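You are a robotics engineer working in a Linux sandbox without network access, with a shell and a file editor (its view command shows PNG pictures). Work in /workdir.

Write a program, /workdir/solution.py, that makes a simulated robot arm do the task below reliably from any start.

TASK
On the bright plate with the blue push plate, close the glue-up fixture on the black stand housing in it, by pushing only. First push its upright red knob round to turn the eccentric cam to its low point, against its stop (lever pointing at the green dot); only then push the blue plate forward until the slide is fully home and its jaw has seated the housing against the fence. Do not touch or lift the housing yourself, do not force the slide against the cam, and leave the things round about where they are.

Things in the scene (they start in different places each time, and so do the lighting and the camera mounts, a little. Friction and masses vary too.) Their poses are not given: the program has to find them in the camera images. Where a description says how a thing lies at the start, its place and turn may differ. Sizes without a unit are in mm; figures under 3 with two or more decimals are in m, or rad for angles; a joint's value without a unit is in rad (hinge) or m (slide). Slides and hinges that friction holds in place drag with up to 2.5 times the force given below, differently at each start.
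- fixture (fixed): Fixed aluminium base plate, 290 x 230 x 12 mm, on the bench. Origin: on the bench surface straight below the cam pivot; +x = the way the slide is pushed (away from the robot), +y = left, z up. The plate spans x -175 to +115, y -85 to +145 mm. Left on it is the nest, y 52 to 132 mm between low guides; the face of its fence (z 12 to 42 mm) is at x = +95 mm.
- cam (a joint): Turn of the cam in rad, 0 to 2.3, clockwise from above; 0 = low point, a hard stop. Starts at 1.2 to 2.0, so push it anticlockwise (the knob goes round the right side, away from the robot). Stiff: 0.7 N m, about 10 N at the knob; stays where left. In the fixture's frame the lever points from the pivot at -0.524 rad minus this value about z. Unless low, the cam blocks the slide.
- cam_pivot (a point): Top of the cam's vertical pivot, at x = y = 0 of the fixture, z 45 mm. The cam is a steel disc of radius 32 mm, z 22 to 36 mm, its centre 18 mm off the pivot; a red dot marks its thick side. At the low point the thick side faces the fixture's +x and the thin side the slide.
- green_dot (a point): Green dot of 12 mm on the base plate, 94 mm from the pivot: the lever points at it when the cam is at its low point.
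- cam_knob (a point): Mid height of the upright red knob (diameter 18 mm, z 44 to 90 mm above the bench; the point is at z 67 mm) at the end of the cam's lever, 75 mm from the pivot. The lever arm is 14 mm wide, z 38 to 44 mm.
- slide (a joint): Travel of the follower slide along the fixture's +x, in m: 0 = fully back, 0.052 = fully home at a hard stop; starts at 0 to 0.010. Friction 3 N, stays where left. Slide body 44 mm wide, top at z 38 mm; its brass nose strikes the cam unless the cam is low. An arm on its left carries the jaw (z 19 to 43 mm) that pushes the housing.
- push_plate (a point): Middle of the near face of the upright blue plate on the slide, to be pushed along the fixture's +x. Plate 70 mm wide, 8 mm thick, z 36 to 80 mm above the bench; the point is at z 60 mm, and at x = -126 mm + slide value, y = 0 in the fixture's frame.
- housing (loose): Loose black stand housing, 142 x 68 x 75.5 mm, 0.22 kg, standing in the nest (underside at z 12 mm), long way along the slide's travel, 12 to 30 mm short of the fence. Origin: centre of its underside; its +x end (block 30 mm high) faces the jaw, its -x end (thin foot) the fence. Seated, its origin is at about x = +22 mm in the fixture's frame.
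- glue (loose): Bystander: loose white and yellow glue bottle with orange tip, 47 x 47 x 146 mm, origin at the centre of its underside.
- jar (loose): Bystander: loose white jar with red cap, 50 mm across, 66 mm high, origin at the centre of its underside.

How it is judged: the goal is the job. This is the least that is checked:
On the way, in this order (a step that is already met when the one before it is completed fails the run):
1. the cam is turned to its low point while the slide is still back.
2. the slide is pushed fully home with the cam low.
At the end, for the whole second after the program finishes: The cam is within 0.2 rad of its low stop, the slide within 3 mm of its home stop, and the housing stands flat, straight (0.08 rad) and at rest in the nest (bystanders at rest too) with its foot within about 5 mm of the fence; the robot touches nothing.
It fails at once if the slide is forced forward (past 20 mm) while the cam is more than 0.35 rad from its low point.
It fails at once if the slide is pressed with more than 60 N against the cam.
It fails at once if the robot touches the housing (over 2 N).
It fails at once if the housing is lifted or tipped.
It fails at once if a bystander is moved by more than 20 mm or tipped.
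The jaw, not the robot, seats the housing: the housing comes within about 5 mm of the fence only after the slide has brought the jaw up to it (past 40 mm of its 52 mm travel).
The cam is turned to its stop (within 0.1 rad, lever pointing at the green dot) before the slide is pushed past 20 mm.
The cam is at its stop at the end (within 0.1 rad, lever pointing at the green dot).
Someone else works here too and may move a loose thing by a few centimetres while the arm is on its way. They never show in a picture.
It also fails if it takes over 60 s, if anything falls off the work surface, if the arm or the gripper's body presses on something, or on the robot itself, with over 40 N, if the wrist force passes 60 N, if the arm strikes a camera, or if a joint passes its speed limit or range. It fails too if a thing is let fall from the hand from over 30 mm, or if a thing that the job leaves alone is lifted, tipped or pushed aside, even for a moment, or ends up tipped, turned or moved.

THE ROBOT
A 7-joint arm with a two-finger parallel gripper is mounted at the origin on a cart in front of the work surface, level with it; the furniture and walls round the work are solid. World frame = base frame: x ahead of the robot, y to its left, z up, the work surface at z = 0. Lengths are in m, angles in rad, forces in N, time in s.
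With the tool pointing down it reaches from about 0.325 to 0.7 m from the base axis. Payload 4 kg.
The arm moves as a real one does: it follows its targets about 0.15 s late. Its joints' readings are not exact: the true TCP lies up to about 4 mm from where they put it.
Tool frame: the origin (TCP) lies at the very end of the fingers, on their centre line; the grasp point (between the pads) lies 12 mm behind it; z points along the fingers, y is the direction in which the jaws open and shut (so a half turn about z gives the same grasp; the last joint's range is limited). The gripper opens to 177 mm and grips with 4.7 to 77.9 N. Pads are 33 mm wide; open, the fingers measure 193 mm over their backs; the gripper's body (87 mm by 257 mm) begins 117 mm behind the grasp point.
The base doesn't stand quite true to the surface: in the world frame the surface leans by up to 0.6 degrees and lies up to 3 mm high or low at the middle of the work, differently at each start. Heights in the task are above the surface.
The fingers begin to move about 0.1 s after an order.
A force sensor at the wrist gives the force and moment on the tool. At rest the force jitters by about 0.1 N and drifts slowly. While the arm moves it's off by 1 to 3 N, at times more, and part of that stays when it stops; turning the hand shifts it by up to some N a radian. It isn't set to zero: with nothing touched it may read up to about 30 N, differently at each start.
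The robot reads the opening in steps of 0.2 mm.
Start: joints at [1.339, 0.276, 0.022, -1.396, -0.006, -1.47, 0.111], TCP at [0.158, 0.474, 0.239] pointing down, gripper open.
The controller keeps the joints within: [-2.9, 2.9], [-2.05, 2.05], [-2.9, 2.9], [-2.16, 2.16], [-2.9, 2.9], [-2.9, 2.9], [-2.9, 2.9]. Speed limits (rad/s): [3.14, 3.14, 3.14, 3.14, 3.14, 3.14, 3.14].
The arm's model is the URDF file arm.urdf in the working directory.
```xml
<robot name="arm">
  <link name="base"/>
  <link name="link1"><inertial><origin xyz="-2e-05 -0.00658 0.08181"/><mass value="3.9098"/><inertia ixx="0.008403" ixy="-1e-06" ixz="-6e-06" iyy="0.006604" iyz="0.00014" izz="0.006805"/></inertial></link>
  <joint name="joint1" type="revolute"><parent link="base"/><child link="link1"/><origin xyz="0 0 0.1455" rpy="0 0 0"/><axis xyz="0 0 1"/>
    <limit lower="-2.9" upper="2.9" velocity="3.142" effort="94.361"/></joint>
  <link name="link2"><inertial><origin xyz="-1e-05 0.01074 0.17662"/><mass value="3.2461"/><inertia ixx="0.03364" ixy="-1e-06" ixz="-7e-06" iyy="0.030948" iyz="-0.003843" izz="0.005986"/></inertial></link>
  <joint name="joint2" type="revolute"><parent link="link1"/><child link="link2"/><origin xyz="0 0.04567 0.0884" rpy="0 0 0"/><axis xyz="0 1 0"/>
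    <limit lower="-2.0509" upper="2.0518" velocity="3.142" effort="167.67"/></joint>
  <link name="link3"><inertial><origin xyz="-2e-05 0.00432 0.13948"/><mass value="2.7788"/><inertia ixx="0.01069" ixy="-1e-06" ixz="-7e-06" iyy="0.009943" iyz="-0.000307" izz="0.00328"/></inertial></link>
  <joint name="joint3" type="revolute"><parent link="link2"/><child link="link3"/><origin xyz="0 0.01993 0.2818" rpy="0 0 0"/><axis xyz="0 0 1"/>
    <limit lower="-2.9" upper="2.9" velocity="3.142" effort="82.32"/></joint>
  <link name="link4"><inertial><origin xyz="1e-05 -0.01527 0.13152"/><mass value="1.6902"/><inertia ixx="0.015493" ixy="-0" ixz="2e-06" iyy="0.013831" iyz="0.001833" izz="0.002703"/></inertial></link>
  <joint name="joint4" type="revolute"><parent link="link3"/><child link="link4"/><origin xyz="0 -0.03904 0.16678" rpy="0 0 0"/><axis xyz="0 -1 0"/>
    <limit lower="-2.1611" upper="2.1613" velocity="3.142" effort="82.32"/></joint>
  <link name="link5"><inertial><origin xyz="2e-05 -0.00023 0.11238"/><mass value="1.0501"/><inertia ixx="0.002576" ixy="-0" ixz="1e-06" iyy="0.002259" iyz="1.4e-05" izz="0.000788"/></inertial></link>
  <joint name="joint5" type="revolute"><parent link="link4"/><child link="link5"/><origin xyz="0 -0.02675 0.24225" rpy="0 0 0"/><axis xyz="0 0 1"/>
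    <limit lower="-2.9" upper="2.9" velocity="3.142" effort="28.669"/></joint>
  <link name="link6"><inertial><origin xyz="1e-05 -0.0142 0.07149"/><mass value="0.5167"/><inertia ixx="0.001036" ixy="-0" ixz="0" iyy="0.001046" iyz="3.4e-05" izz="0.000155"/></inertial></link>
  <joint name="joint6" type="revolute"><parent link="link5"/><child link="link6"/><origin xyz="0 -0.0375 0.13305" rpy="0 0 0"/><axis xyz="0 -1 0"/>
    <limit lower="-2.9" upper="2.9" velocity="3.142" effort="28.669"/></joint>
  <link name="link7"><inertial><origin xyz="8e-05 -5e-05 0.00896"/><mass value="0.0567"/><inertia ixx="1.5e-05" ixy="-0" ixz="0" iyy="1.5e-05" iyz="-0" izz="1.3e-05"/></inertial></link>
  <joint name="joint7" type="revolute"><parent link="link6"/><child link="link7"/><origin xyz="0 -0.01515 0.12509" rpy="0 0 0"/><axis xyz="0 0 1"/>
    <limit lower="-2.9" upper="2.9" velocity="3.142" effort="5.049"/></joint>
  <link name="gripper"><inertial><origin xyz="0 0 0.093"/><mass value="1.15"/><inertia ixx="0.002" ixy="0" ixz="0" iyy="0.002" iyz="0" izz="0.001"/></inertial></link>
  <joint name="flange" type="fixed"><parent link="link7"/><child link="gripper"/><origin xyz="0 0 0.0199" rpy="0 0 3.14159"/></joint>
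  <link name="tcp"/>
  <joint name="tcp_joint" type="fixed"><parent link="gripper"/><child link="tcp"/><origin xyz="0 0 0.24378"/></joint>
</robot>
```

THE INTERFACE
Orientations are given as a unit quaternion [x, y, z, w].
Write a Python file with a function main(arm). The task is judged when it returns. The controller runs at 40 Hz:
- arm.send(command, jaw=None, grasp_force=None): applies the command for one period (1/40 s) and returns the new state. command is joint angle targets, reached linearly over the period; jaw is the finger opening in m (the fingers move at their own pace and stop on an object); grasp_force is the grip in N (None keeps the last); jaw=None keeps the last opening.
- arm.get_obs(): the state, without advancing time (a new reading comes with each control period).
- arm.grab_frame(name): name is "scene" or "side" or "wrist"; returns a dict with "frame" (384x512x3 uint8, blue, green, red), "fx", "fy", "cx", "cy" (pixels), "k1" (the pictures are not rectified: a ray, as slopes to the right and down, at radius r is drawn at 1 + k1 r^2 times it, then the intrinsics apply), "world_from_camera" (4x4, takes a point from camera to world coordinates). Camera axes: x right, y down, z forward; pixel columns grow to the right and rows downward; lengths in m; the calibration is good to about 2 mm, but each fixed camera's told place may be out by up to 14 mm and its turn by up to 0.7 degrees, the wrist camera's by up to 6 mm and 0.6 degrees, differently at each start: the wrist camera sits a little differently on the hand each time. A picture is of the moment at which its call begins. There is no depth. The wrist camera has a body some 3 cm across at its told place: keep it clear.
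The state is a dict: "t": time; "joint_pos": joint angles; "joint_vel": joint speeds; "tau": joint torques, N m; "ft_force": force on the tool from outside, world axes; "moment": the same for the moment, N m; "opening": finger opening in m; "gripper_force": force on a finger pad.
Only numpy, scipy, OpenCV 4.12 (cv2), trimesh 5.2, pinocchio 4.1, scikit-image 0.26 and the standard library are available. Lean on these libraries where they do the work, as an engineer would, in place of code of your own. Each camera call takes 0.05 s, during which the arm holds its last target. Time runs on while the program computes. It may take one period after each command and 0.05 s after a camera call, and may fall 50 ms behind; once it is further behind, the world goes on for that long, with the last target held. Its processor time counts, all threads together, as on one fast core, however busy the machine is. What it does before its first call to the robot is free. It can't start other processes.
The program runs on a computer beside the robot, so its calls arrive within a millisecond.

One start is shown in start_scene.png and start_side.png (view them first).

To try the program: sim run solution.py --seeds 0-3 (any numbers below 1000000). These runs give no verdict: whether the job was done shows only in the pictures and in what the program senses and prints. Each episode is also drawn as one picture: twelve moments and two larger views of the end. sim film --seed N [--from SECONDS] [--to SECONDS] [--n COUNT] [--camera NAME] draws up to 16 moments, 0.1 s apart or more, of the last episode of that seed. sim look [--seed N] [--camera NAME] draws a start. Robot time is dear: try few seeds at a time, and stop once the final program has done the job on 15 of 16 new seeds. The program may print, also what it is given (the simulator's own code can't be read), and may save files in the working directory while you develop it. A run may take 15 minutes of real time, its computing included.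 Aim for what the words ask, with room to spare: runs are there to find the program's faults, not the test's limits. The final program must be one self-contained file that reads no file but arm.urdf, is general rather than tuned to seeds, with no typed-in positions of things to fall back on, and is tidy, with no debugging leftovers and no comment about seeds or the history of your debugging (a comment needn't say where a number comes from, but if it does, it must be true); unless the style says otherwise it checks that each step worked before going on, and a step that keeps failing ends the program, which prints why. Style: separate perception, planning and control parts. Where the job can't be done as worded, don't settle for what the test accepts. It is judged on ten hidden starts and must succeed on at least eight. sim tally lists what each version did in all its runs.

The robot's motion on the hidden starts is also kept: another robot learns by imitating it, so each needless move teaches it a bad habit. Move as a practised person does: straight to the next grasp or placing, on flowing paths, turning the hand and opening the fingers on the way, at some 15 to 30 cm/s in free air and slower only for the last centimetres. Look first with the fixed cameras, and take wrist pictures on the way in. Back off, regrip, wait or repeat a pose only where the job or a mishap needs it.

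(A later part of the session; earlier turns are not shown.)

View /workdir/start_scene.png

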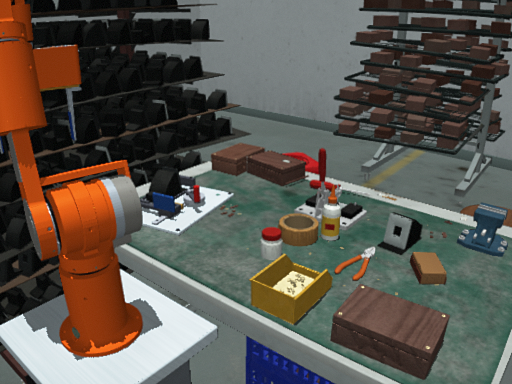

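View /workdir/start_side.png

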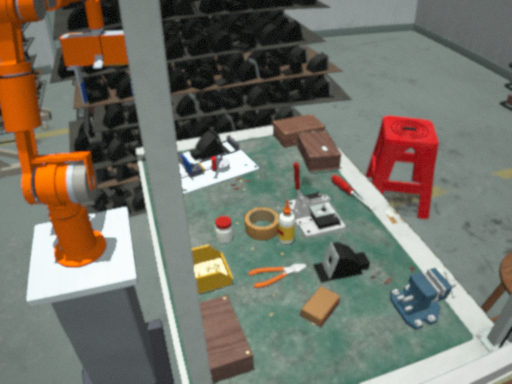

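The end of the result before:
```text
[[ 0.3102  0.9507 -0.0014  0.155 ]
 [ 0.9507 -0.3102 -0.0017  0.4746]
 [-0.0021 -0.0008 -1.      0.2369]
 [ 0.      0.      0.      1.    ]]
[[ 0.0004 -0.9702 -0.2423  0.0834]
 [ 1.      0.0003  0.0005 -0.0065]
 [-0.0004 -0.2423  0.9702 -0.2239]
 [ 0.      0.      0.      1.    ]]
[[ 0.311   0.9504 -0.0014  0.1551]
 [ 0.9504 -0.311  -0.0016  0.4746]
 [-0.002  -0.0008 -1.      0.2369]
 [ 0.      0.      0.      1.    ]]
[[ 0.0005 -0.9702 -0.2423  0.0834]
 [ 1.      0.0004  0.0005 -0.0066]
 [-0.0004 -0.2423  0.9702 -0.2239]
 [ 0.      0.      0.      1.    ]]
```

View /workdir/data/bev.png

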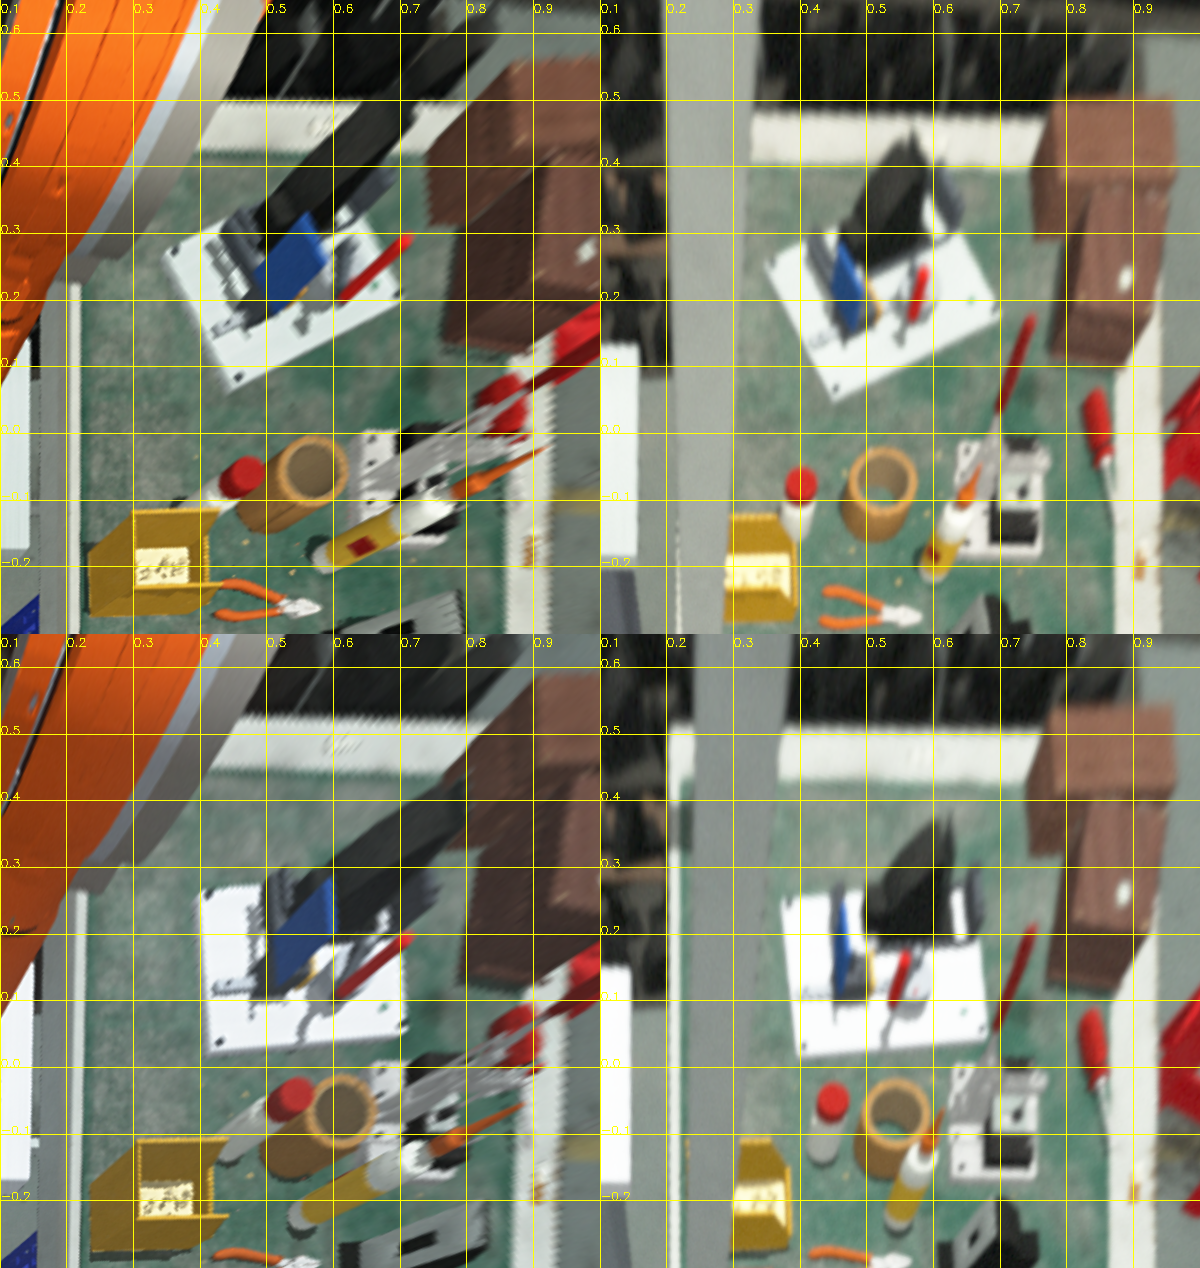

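```bash
cd /workdir; cat > dev/probe2.py <<'E'
import pickle, numpy as np, time, cv2, pinocchio as pin
from scipy.interpolate import make_interp_spline
m=pin.buildModelFromUrdf('arm.urdf');da=m.createData();F=m.getFrameId('tcp')
def ik(q,p):
    c,s=np.cos(p[3]),np.sin(p[3]);R=np.array([[c,s,0],[s,-c,0],[0,0,-1.]])
    for _ in range(3):
        pin.framesForwardKinematics(m,da,q);T=da.oMf[F]
        e=np.r_[p[:3]-T.translation,pin.log3(R@T.rotation.T)]
        J=pin.computeFrameJacobian(m,da,q,F,pin.LOCAL_WORLD_ALIGNED);J[:,2]=0
        q=q+np.linalg.lstsq(J,e,rcond=None)[0]
    return q
def main(arm):
    o=arm.get_obs(); d={'obs':o,'w':[],'log':[]}
    for n in ('scene','side','wrist'): d[n]=arm.grab_frame(n)
    q=o['joint_pos'];pin.framesForwardKinematics(m,da,q);T=da.oMf[F]
    p0=np.r_[T.translation,np.arctan2(T.rotation[1,0],T.rotation[0,0])]
    z=np.zeros(4)
    S=make_interp_spline([0,2.2,3.0],[p0,[.5,.15,.19,1.],[.52,.12,.125,1.]],k=5,bc_type=([(1,z),(2,z)],[(1,z),(2,z)]))
    for i in range(135):
        p=S(min(3,i/40));q=ik(q,p);o=arm.send(q,jaw=0.0,grasp_force=40);d['log'].append((p,q,o))
        if i in(55,70,85,100,134): d['w'].append((o,arm.grab_frame('wrist')))
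    pickle.dump(d,open('data/p2_%d.pkl'%int(time.time()*1000),'wb'))
E
sim run dev/probe2.py --seeds 2-4
python -c "
import pickle,glob,cv2,numpy as np
D=[pickle.load(open(f,'rb')) for f in sorted(glob.glob('data/p2*'))]
cv2.imwrite('data/w.png',np.vstack([np.hstack([d['w'][i][1]['frame'] for i in (0,1,2,4)]) for d in D]))
print([(round(o['t'],3),round(o['opening'],3)) for p,q,o in D[0]['log'][::5]])
"
```

View /workdir/data/w.png

```text
seed 2: ran (5.08 s)
  peaks (forces smoothed over 0.04 s; joint_speed as a share of its limit): {'wrist_N': 3.5, 'joint_speed': 0.23}
seed 3: ran (5.08 s)
  peaks (forces smoothed over 0.04 s; joint_speed as a share of its limit): {'wrist_N': 3.25, 'joint_speed': 0.23}
seed 4: ran (5.08 s)
  peaks (forces smoothed over 0.04 s; joint_speed as a share of its limit): {'wrist_N': 3.46, 'joint_speed': 0.23}
seed 2 drawn, picture: /workdir/pics/film_5_2.png
seed 3 drawn, picture: /workdir/pics/film_5_3.png
seed 4 drawn, picture: /workdir/pics/film_5_4.png
3 run
[(0.175, 0.177), (0.3, 0.173), (0.425, 0.151), (0.55, 0.126), (0.675, 0.101), (0.8, 0.076), (0.925, 0.051), (1.05, 0.026), (1.175, 0.004), (1.3, 0.0), (1.425, 0.0), (1.55, 0.0), (1.725, 0.0), (1.85, 0.0), (1.975, 0.0), (2.15, 0.0), (2.275, 0.0), (2.4, 0.0), (2.575, 0.0), (2.7, 0.0), (2.825, 0.0), (3.0, 0.0), (3.125, 0.0), (3.25, 0.0), (3.375, 0.0), (3.5, 0.0), (3.625, 0.0)]
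```

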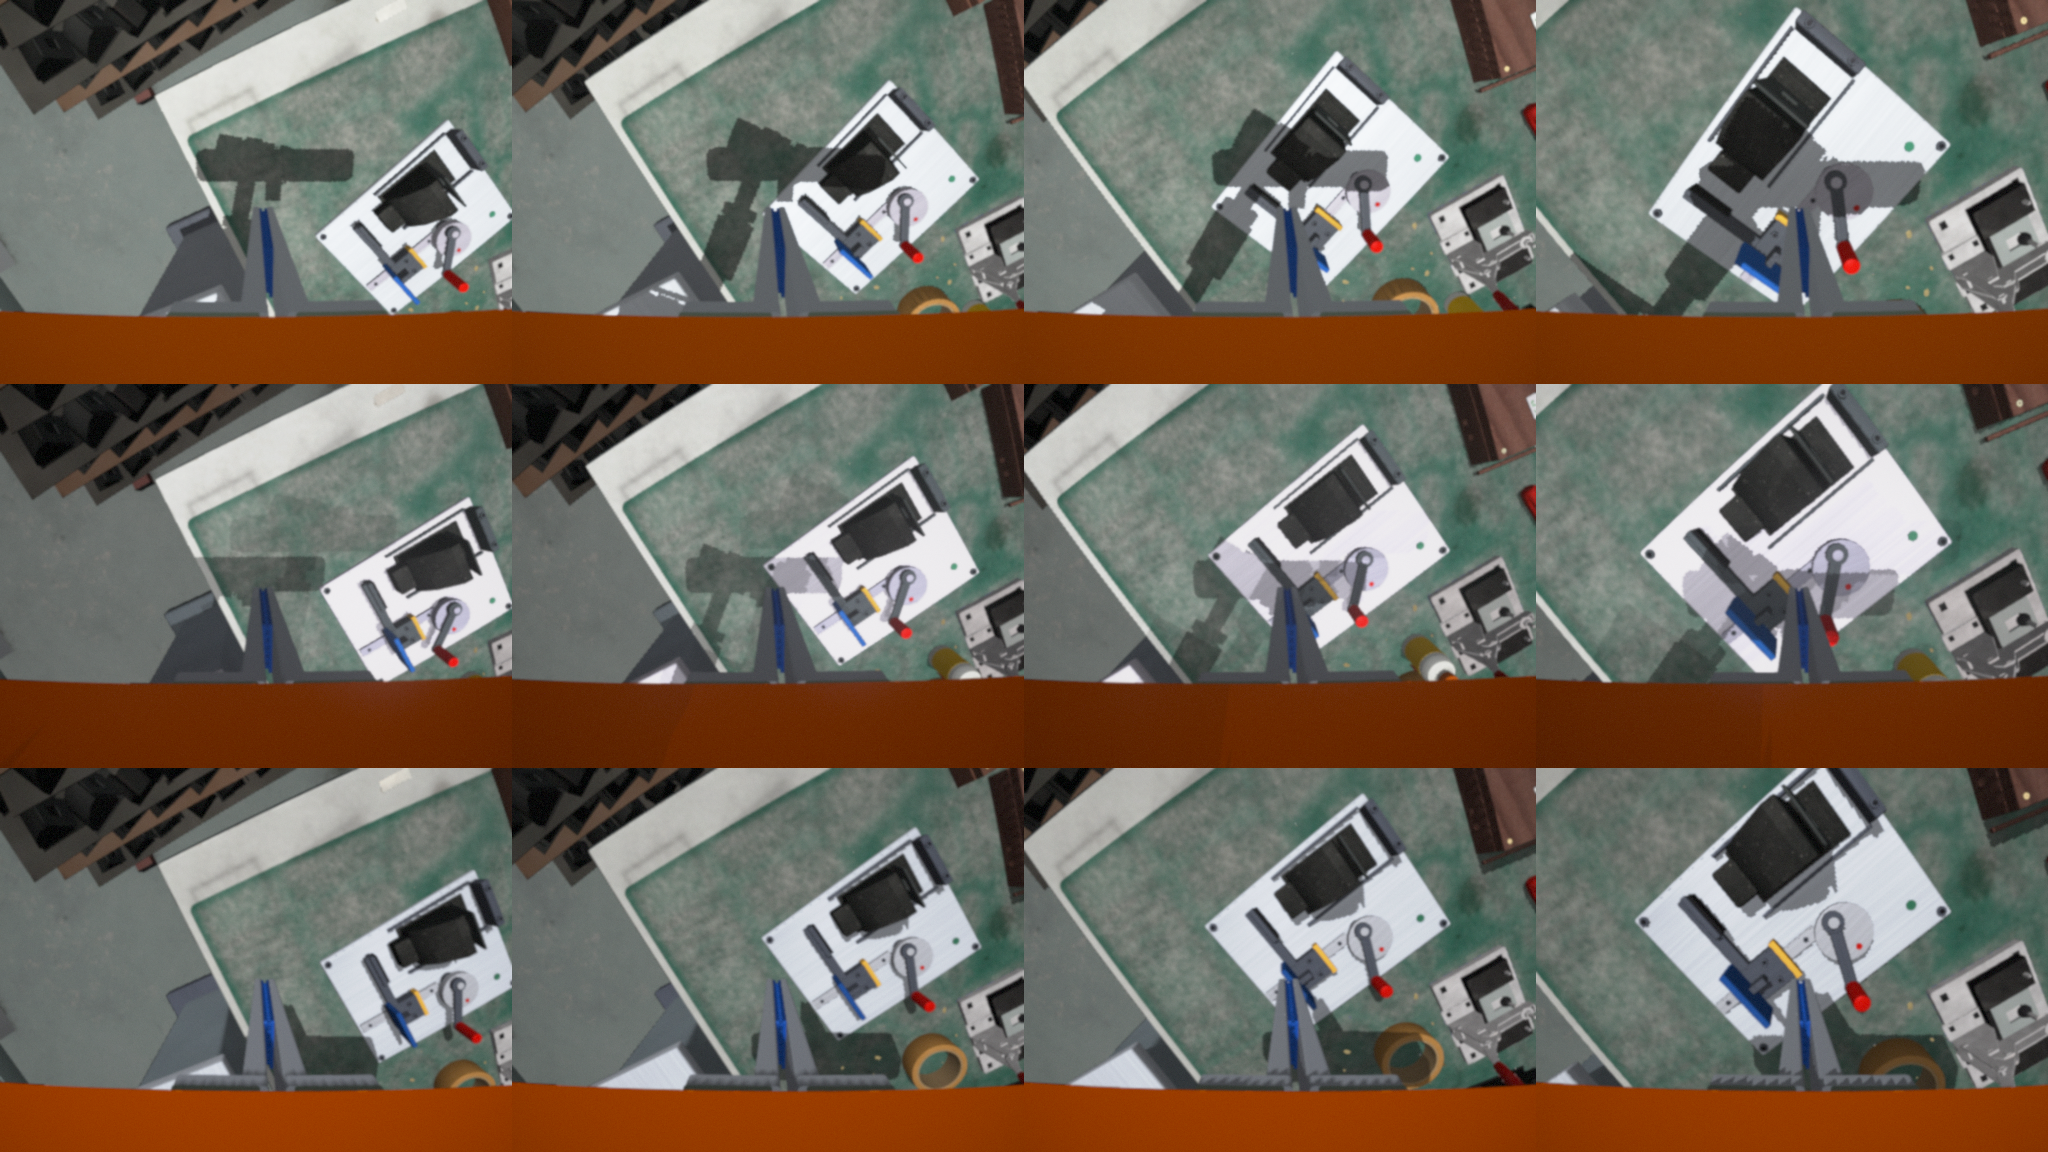

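```bash
cd /workdir; python -c "
import pickle,glob,cv2,numpy as np
D=[pickle.load(open(f,'rb')) for f in sorted(glob.glob('data/p2*'))]
r=lambda a:cv2.resize(a,None,fx=3,fy=3,interpolation=cv2.INTER_CUBIC)
cv2.imwrite('data/w.png',np.vstack([np.hstack([r(d['w'][i][1]['frame'][50:330,170:490]) for i in (1,3)]) for d in (D[0],D[2])]))
for s in range(2,5): pass
cv2.imwrite('data/w0.png',np.vstack([r(d['wrist']['frame'][180:330]) for d in D]))
"
```

View /workdir/data/w.png

View /workdir/data/w0.png

View /workdir/pics/film_5_2.png

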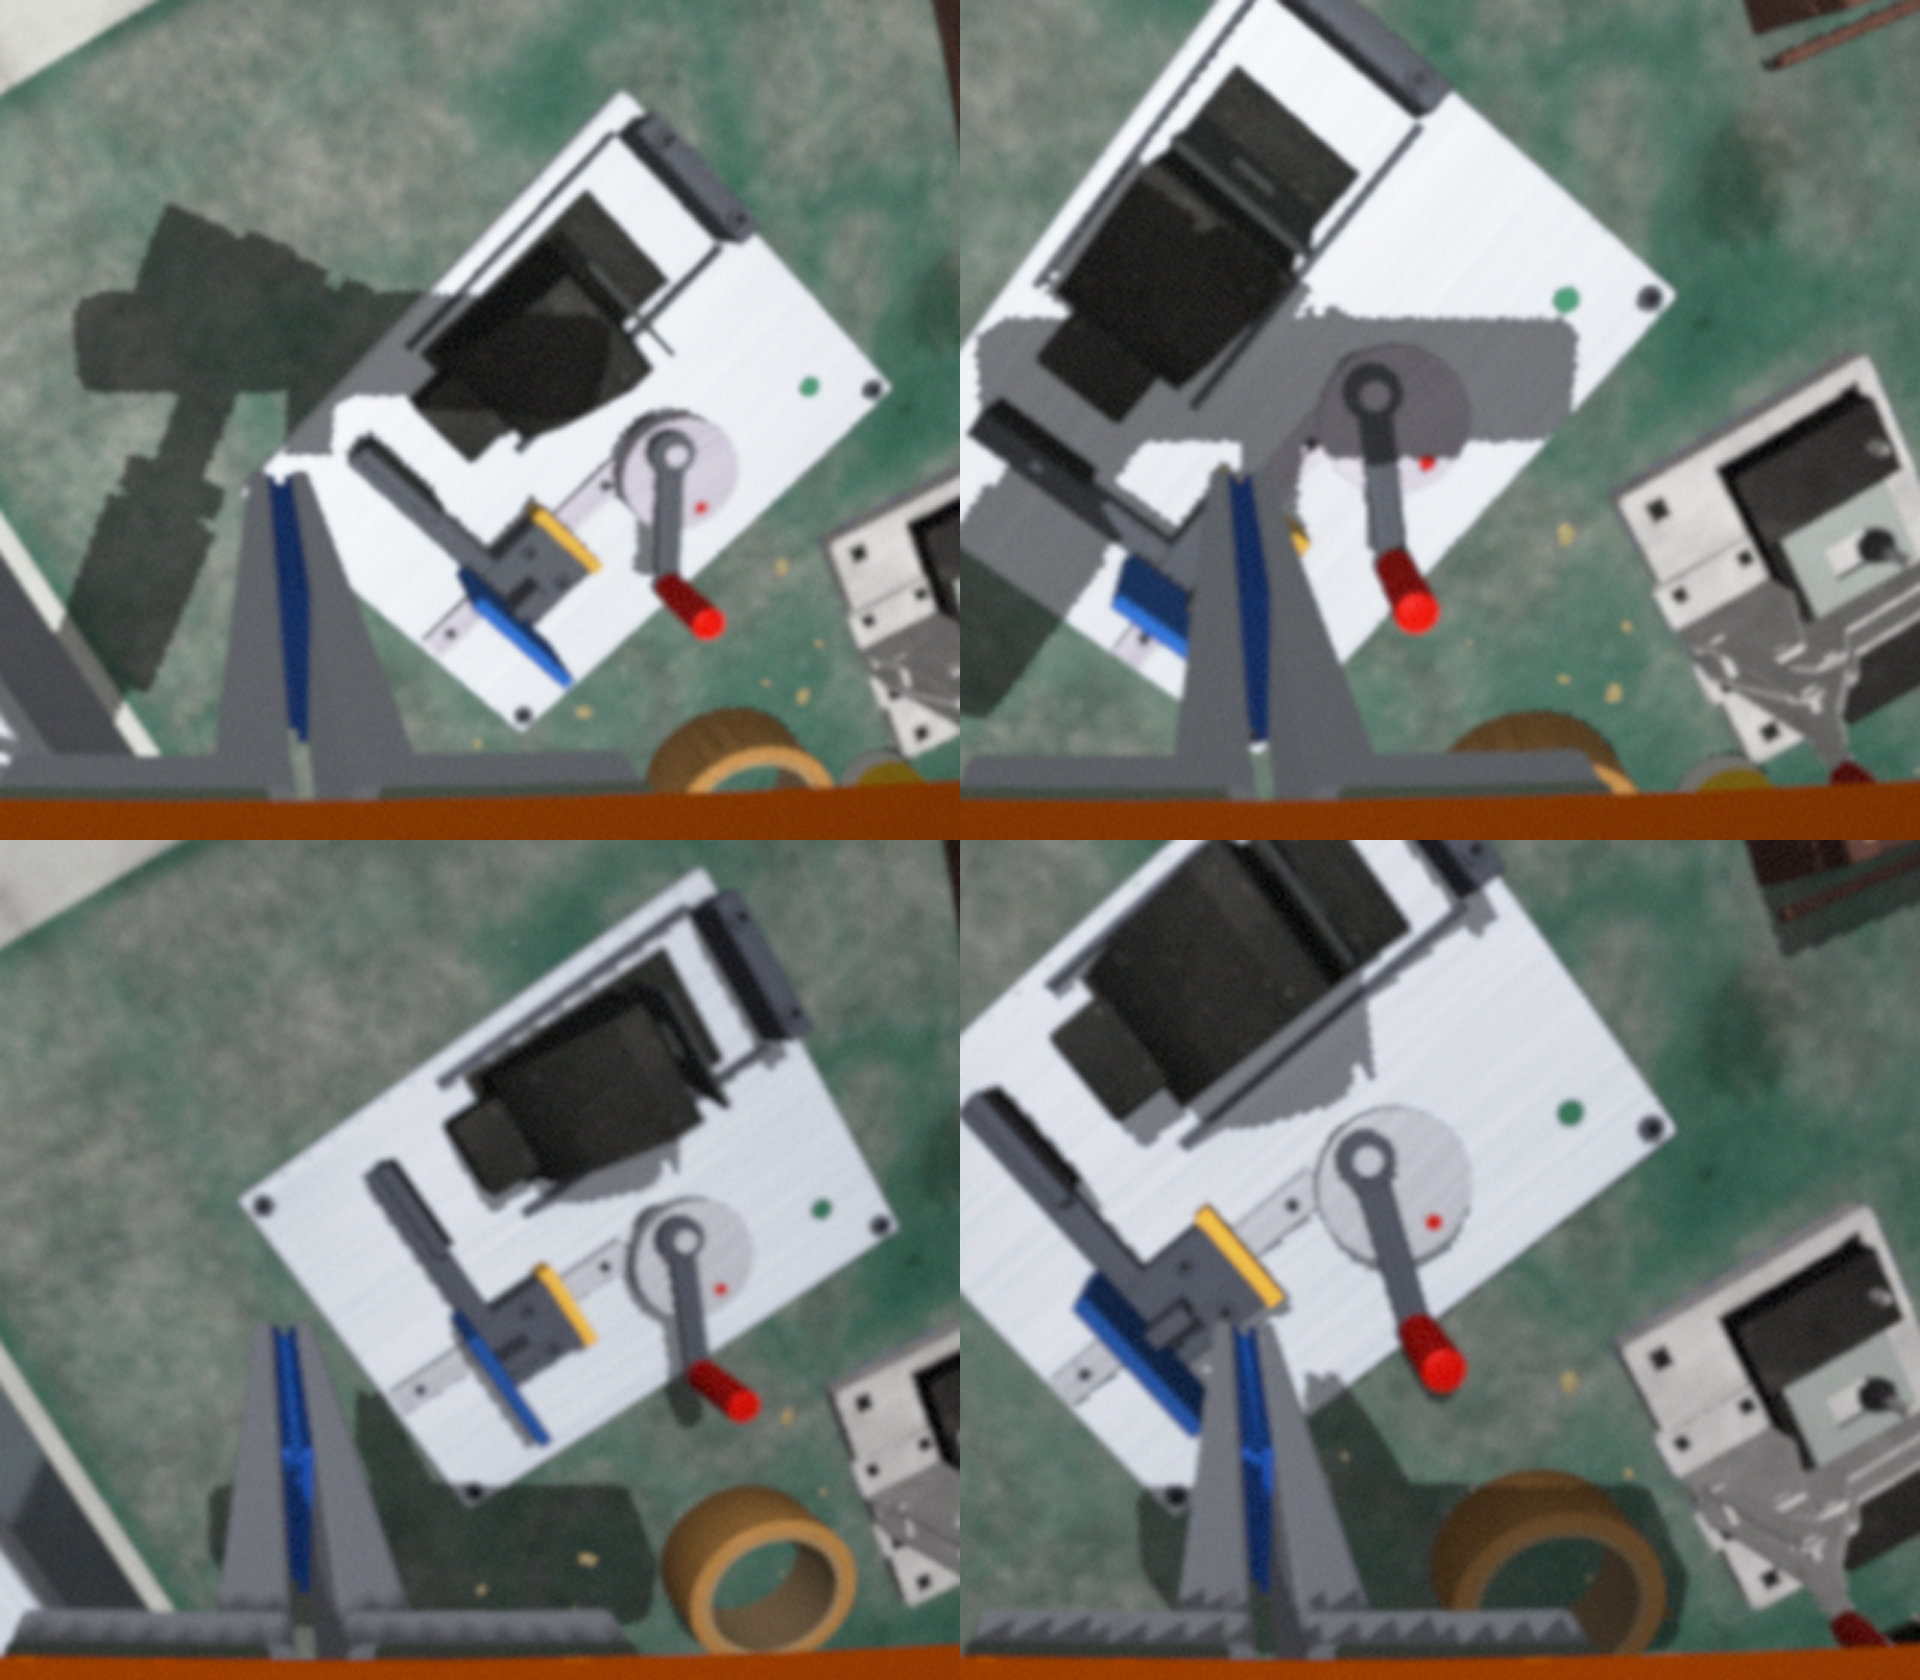

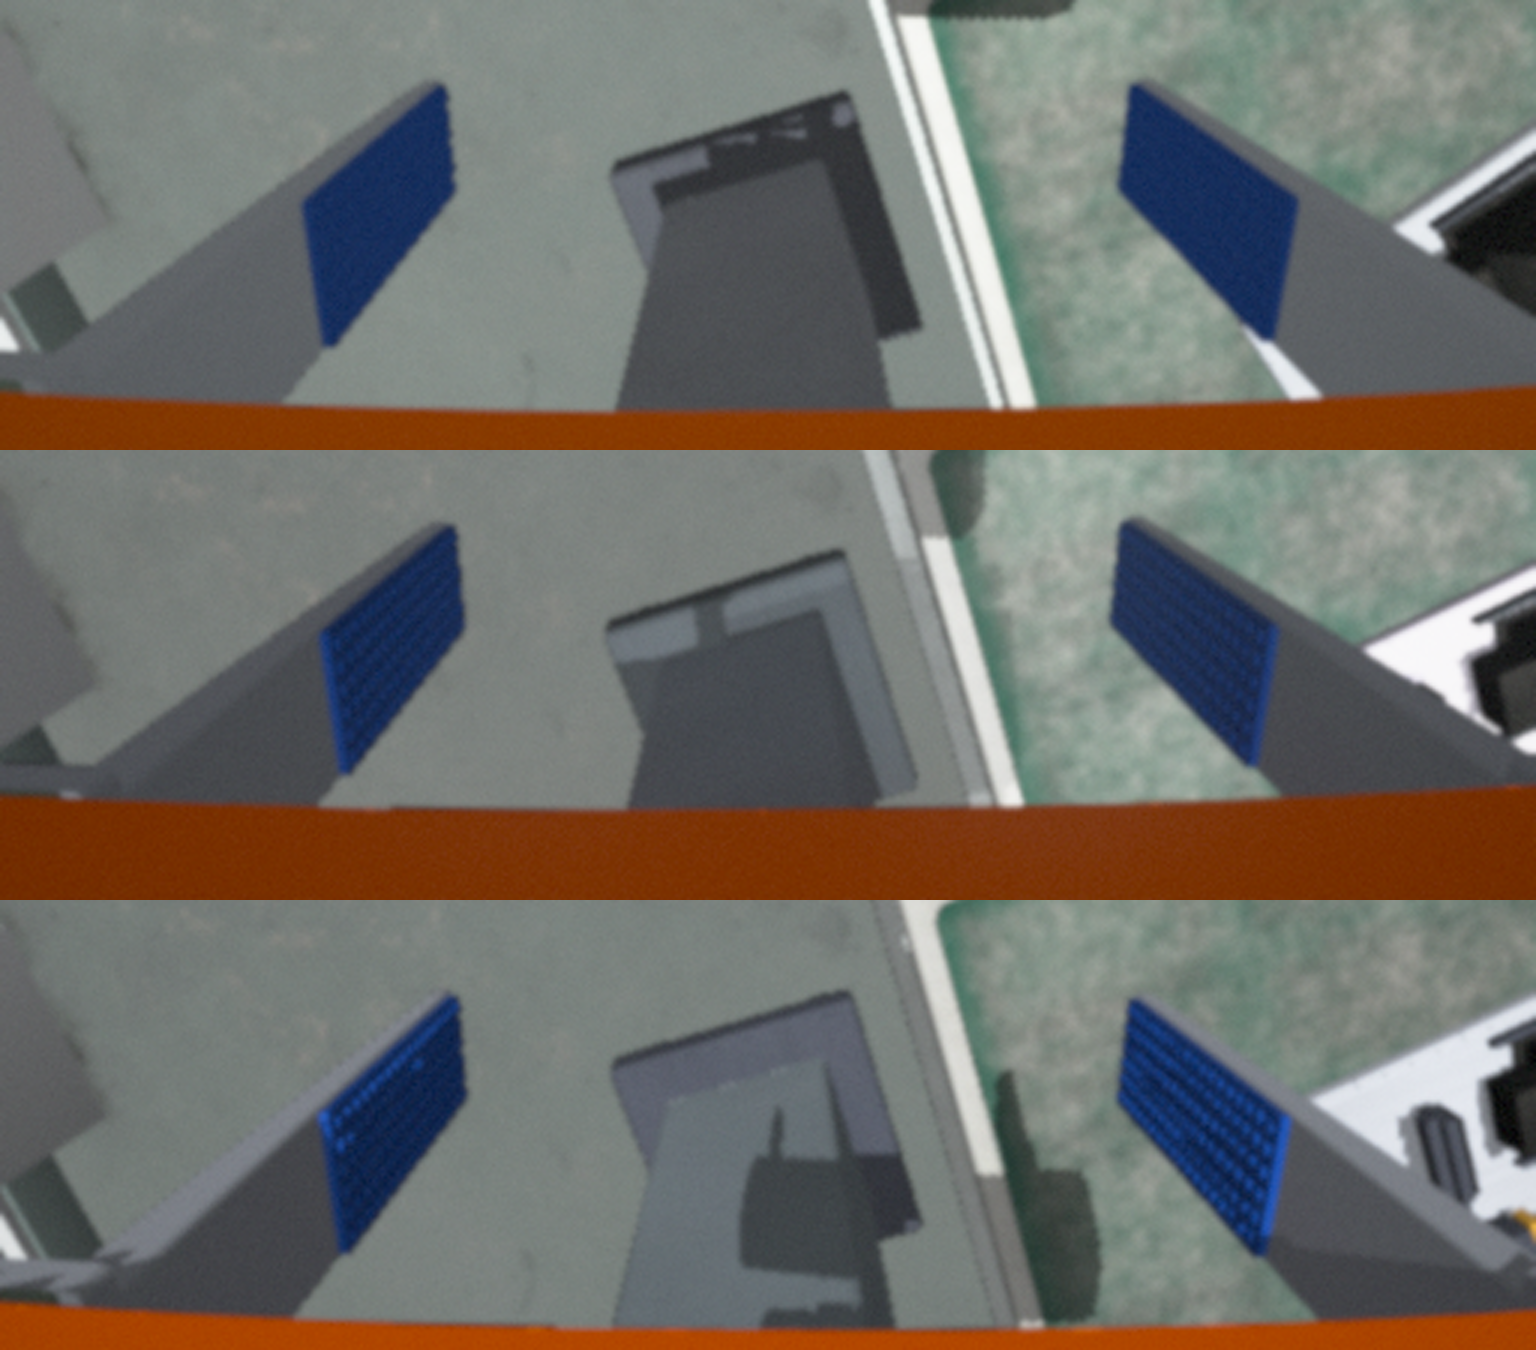

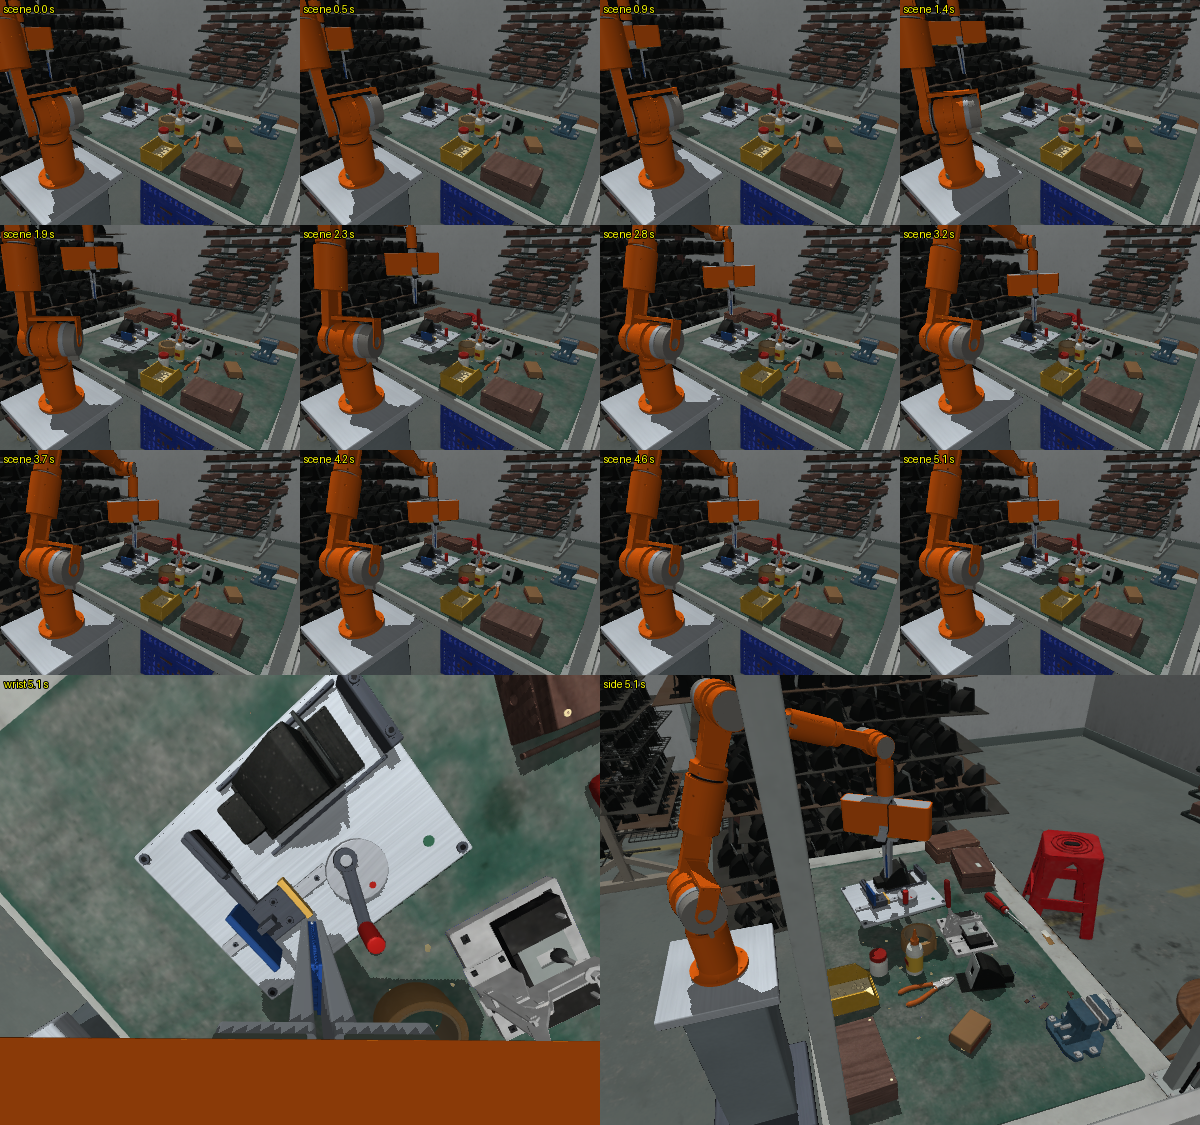

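```bash
cd /workdir; mkdir -p data/look; for s in $(seq 20 59); do for c in wrist scene side; do f=$(sim look --seed $s --camera $c | awk '{print $2}'); mv $f data/look/${c}_$s.png; done; done
cat > dev/pads.py <<'E'
import cv2,numpy as np,glob,pickle
from scipy.optimize import least_squares
from scipy.spatial.transform import Rotation as Ro
np.set_printoptions(precision=2,suppress=True,linewidth=160)
d=pickle.load(open(sorted(glob.glob('data/p2*'))[0],'rb'));c=d['wrist']
Tc=np.array([[0,-.9702,-.2423,.0834],[1,0,0,-.0065],[0,-.2423,.9702,-.2239],[0,0,0,1]])
def proj(P,T):
    p=(P-T[:3,3])@T[:3,:3];u=p[:,:2]/p[:,2:];u=u*(1+c['k1']*(u**2).sum(1,keepdims=True));return u*c['fx']+[c['cx'],c['cy']]
Q=[]
for f in sorted(glob.glob('data/look/wrist*')):
    im=cv2.imread(f).astype('f');b=(im[...,0]-im[...,2])/(im[...,0]+im[...,2]+20)
    cs,_=cv2.findContours(cv2.resize(b,None,fx=4,fy=4).__gt__(.25).astype('u1'),0,1)
    cs=sorted(sorted(cs,key=cv2.contourArea)[-2:],key=lambda c:c[:,0,0].mean());q=[]
    for k in cs:
        p=(cv2.approxPolyN(k,4).reshape(4,2)+.5)/4-.5
        p=p[np.argsort(p[:,1])];top=p[0];bot=p[3];mid=p[1:3][np.argsort(abs(p[1:3,0]-256))]
        q+=[top,mid[0],mid[1],bot]
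    Q.append(q)
Q=np.array(Q);print(Q.mean(0).T,Q.std(0).T)
def model(w,z0,z1,h): return np.array([[sx*w,sy*h,z] for sy in(-1,1) for z in(z0,z1) for sx in(1,-1)])
r=least_squares(lambda x:(proj(model(*x),Tc)-Q.mean(0)).ravel(),[.0165,0,-.05,.0887]);print(r.x*1000,r.fun)
M=model(*r.x)
for q in Q:
    def res(x):
        D=np.eye(4);D[:3,:3]=Ro.from_rotvec(x[3:]).as_matrix();D[:3,3]=x[:3]
        return np.r_[(proj(M,Tc@D)-q).ravel()/.7,x[:3]/.003,x[3:]/.005]
    s=least_squares(res,np.zeros(6));print(s.x[:3]*1000,np.degrees(s.x[3:]),np.std(s.fun[:16])*.7)
E
python dev/pads.py
```

```text
[[148.65 151.86 101.08 108.8  374.99 371.1  429.52 420.74]
 [204.36 240.74 244.24 294.71 204.61 240.74 243.79 293.64]] [[2.92 2.77 4.26 4.06 3.36 3.12 4.91 4.67]
 [3.61 3.65 5.04 5.05 3.5  3.63 4.92 4.83]]
[ 15.91   2.94 -75.1   91.53] [-1.17  0.08 -0.92  0.26 -1.31  0.13 -1.32 -0.23 -1.04 -0.21 -1.1   0.13 -1.34  0.25 -1.3   0.25]
[-1.63 -0.47  2.17] [0.29 0.06 0.09] 0.26788624365457353
[-1.05  0.78  2.25] [-0.02 -0.25 -0.04] 0.27736672787386457
[-1.96 -2.12 -2.12] [-0.07 -0.05  0.24] 0.31171071013596874
[-1.71 -2.69  4.37] [ 0.23 -0.13 -0.22] 0.200964280280479
[ 2.91  4.11 -0.16] [-0.16  0.17  0.25] 0.22810761152854914
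[ 1.96 -3.41 -0.02] [-0.07  0.24  0.26] 0.418061325516055
[-0.24 -5.03  0.47] [ 0.21  0.1  -0.23] 0.38388715155168346
[-4.27 -0.11 -1.74] [-0.16 -0.32 -0.02] 0.3474308890925449
[ 1.12  1.85 -1.11] [-0.35 -0.03 -0.08] 0.18519337187624796
[-1.73 -4.24  1.96] [0.06 0.05 0.44] 0.23478299091640234
[-1.   -3.04 -3.04] [-0.05  0.02  0.17] 0.5149461252858852
[-4.86  2.31  1.3 ] [ 0.05 -0.38 -0.37] 0.24537069250938418
[-0.62 -0.46  3.04] [ 0.09  0.09 -0.28] 0.32080342181602145
[-1.26  4.26  1.03] [-0.2   0.   -0.32] 0.37718825661094985
[ 1.21 -3.95 -0.24] [ 0.09 -0.16 -0.01] 0.21726700788003014
[-2.34 -3.09 -4.66] [-0.01  0.12  0.36] 0.4489190456893268
[-2.79  0.59 -2.54] [-0.1  -0.12  0.25] 0.6722074981197563
[ 0.29 -1.24 -3.45] [-0.15 -0.11 -0.11] 0.35243862645888085
[-2.26 -3.7   1.29] [ 0.07 -0.03 -0.17] 0.4975715684937911
[-3.46  1.51  0.82] [ 0.08 -0.09  0.18] 0.20469768209725978
[ 2.37  0.07 -4.51] [0.16 0.18 0.25] 0.18351247933975304
[-1.04  1.79  4.86] [ 0.28 -0.16 -0.09] 0.3219416408739925
[ 1.04 -1.1   0.21] [-0.01 -0.    0.19] 0.3527403923238613
[-0.97  2.87  2.32] [-0.17 -0.16 -0.23] 0.31159285527288794
[ 2.33 -1.21  3.5 ] [ 0.46  0.   -0.04] 0.5113958151809019
[-0.37 -3.39 -2.05] [-0.07 -0.3  -0.1 ] 0.5886747947387637
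[-0.78  2.63  1.51] [-0.15  0.06  0.25] 0.5593584237513233
[-0.32  2.65 -3.03] [ 0.07 -0.24 -0.1 ] 0.2699170831650977
[ 2.24  4.16 -0.26] [-0.31  0.01 -0.09] 0.21919678065824322
[-3.48  2.39  1.06] [0.31 0.06 0.16] 0.7445253599439344
[-3.92 -0.58  0.82] [-0.03  0.08 -0.26] 0.34223636973230986
[ 0.48  1.57 -3.86] [-0.23  0.15  0.16] 0.28172367109670104
[-0.81 -2.94 -5.51] [ 0.15  0.07 -0.03] 0.2954120583832715
[-0.28  1.47 -2.41] [-0.04  0.03 -0.1 ] 0.4633455267748606
[ 1.82 -0.04 -3.44] [-0.27  0.05 -0.11] 0.24541070006334806
[-0.06  1.95  4.73] [0.15 0.   0.15] 0.30592930893722187
[-2.76  3.43 -1.06] [-0.07 -0.14 -0.19] 0.2699945325427029
[-0.91  1.35  5.22] [ 0.02  0.04 -0.09] 0.29535059383635043
[0.83 2.4  1.41] [ 0.12 -0.05  0.24] 0.4224068861381027
[ 0.17  1.68 -0.18] [0.04 0.11 0.13] 0.24582716291919043
```

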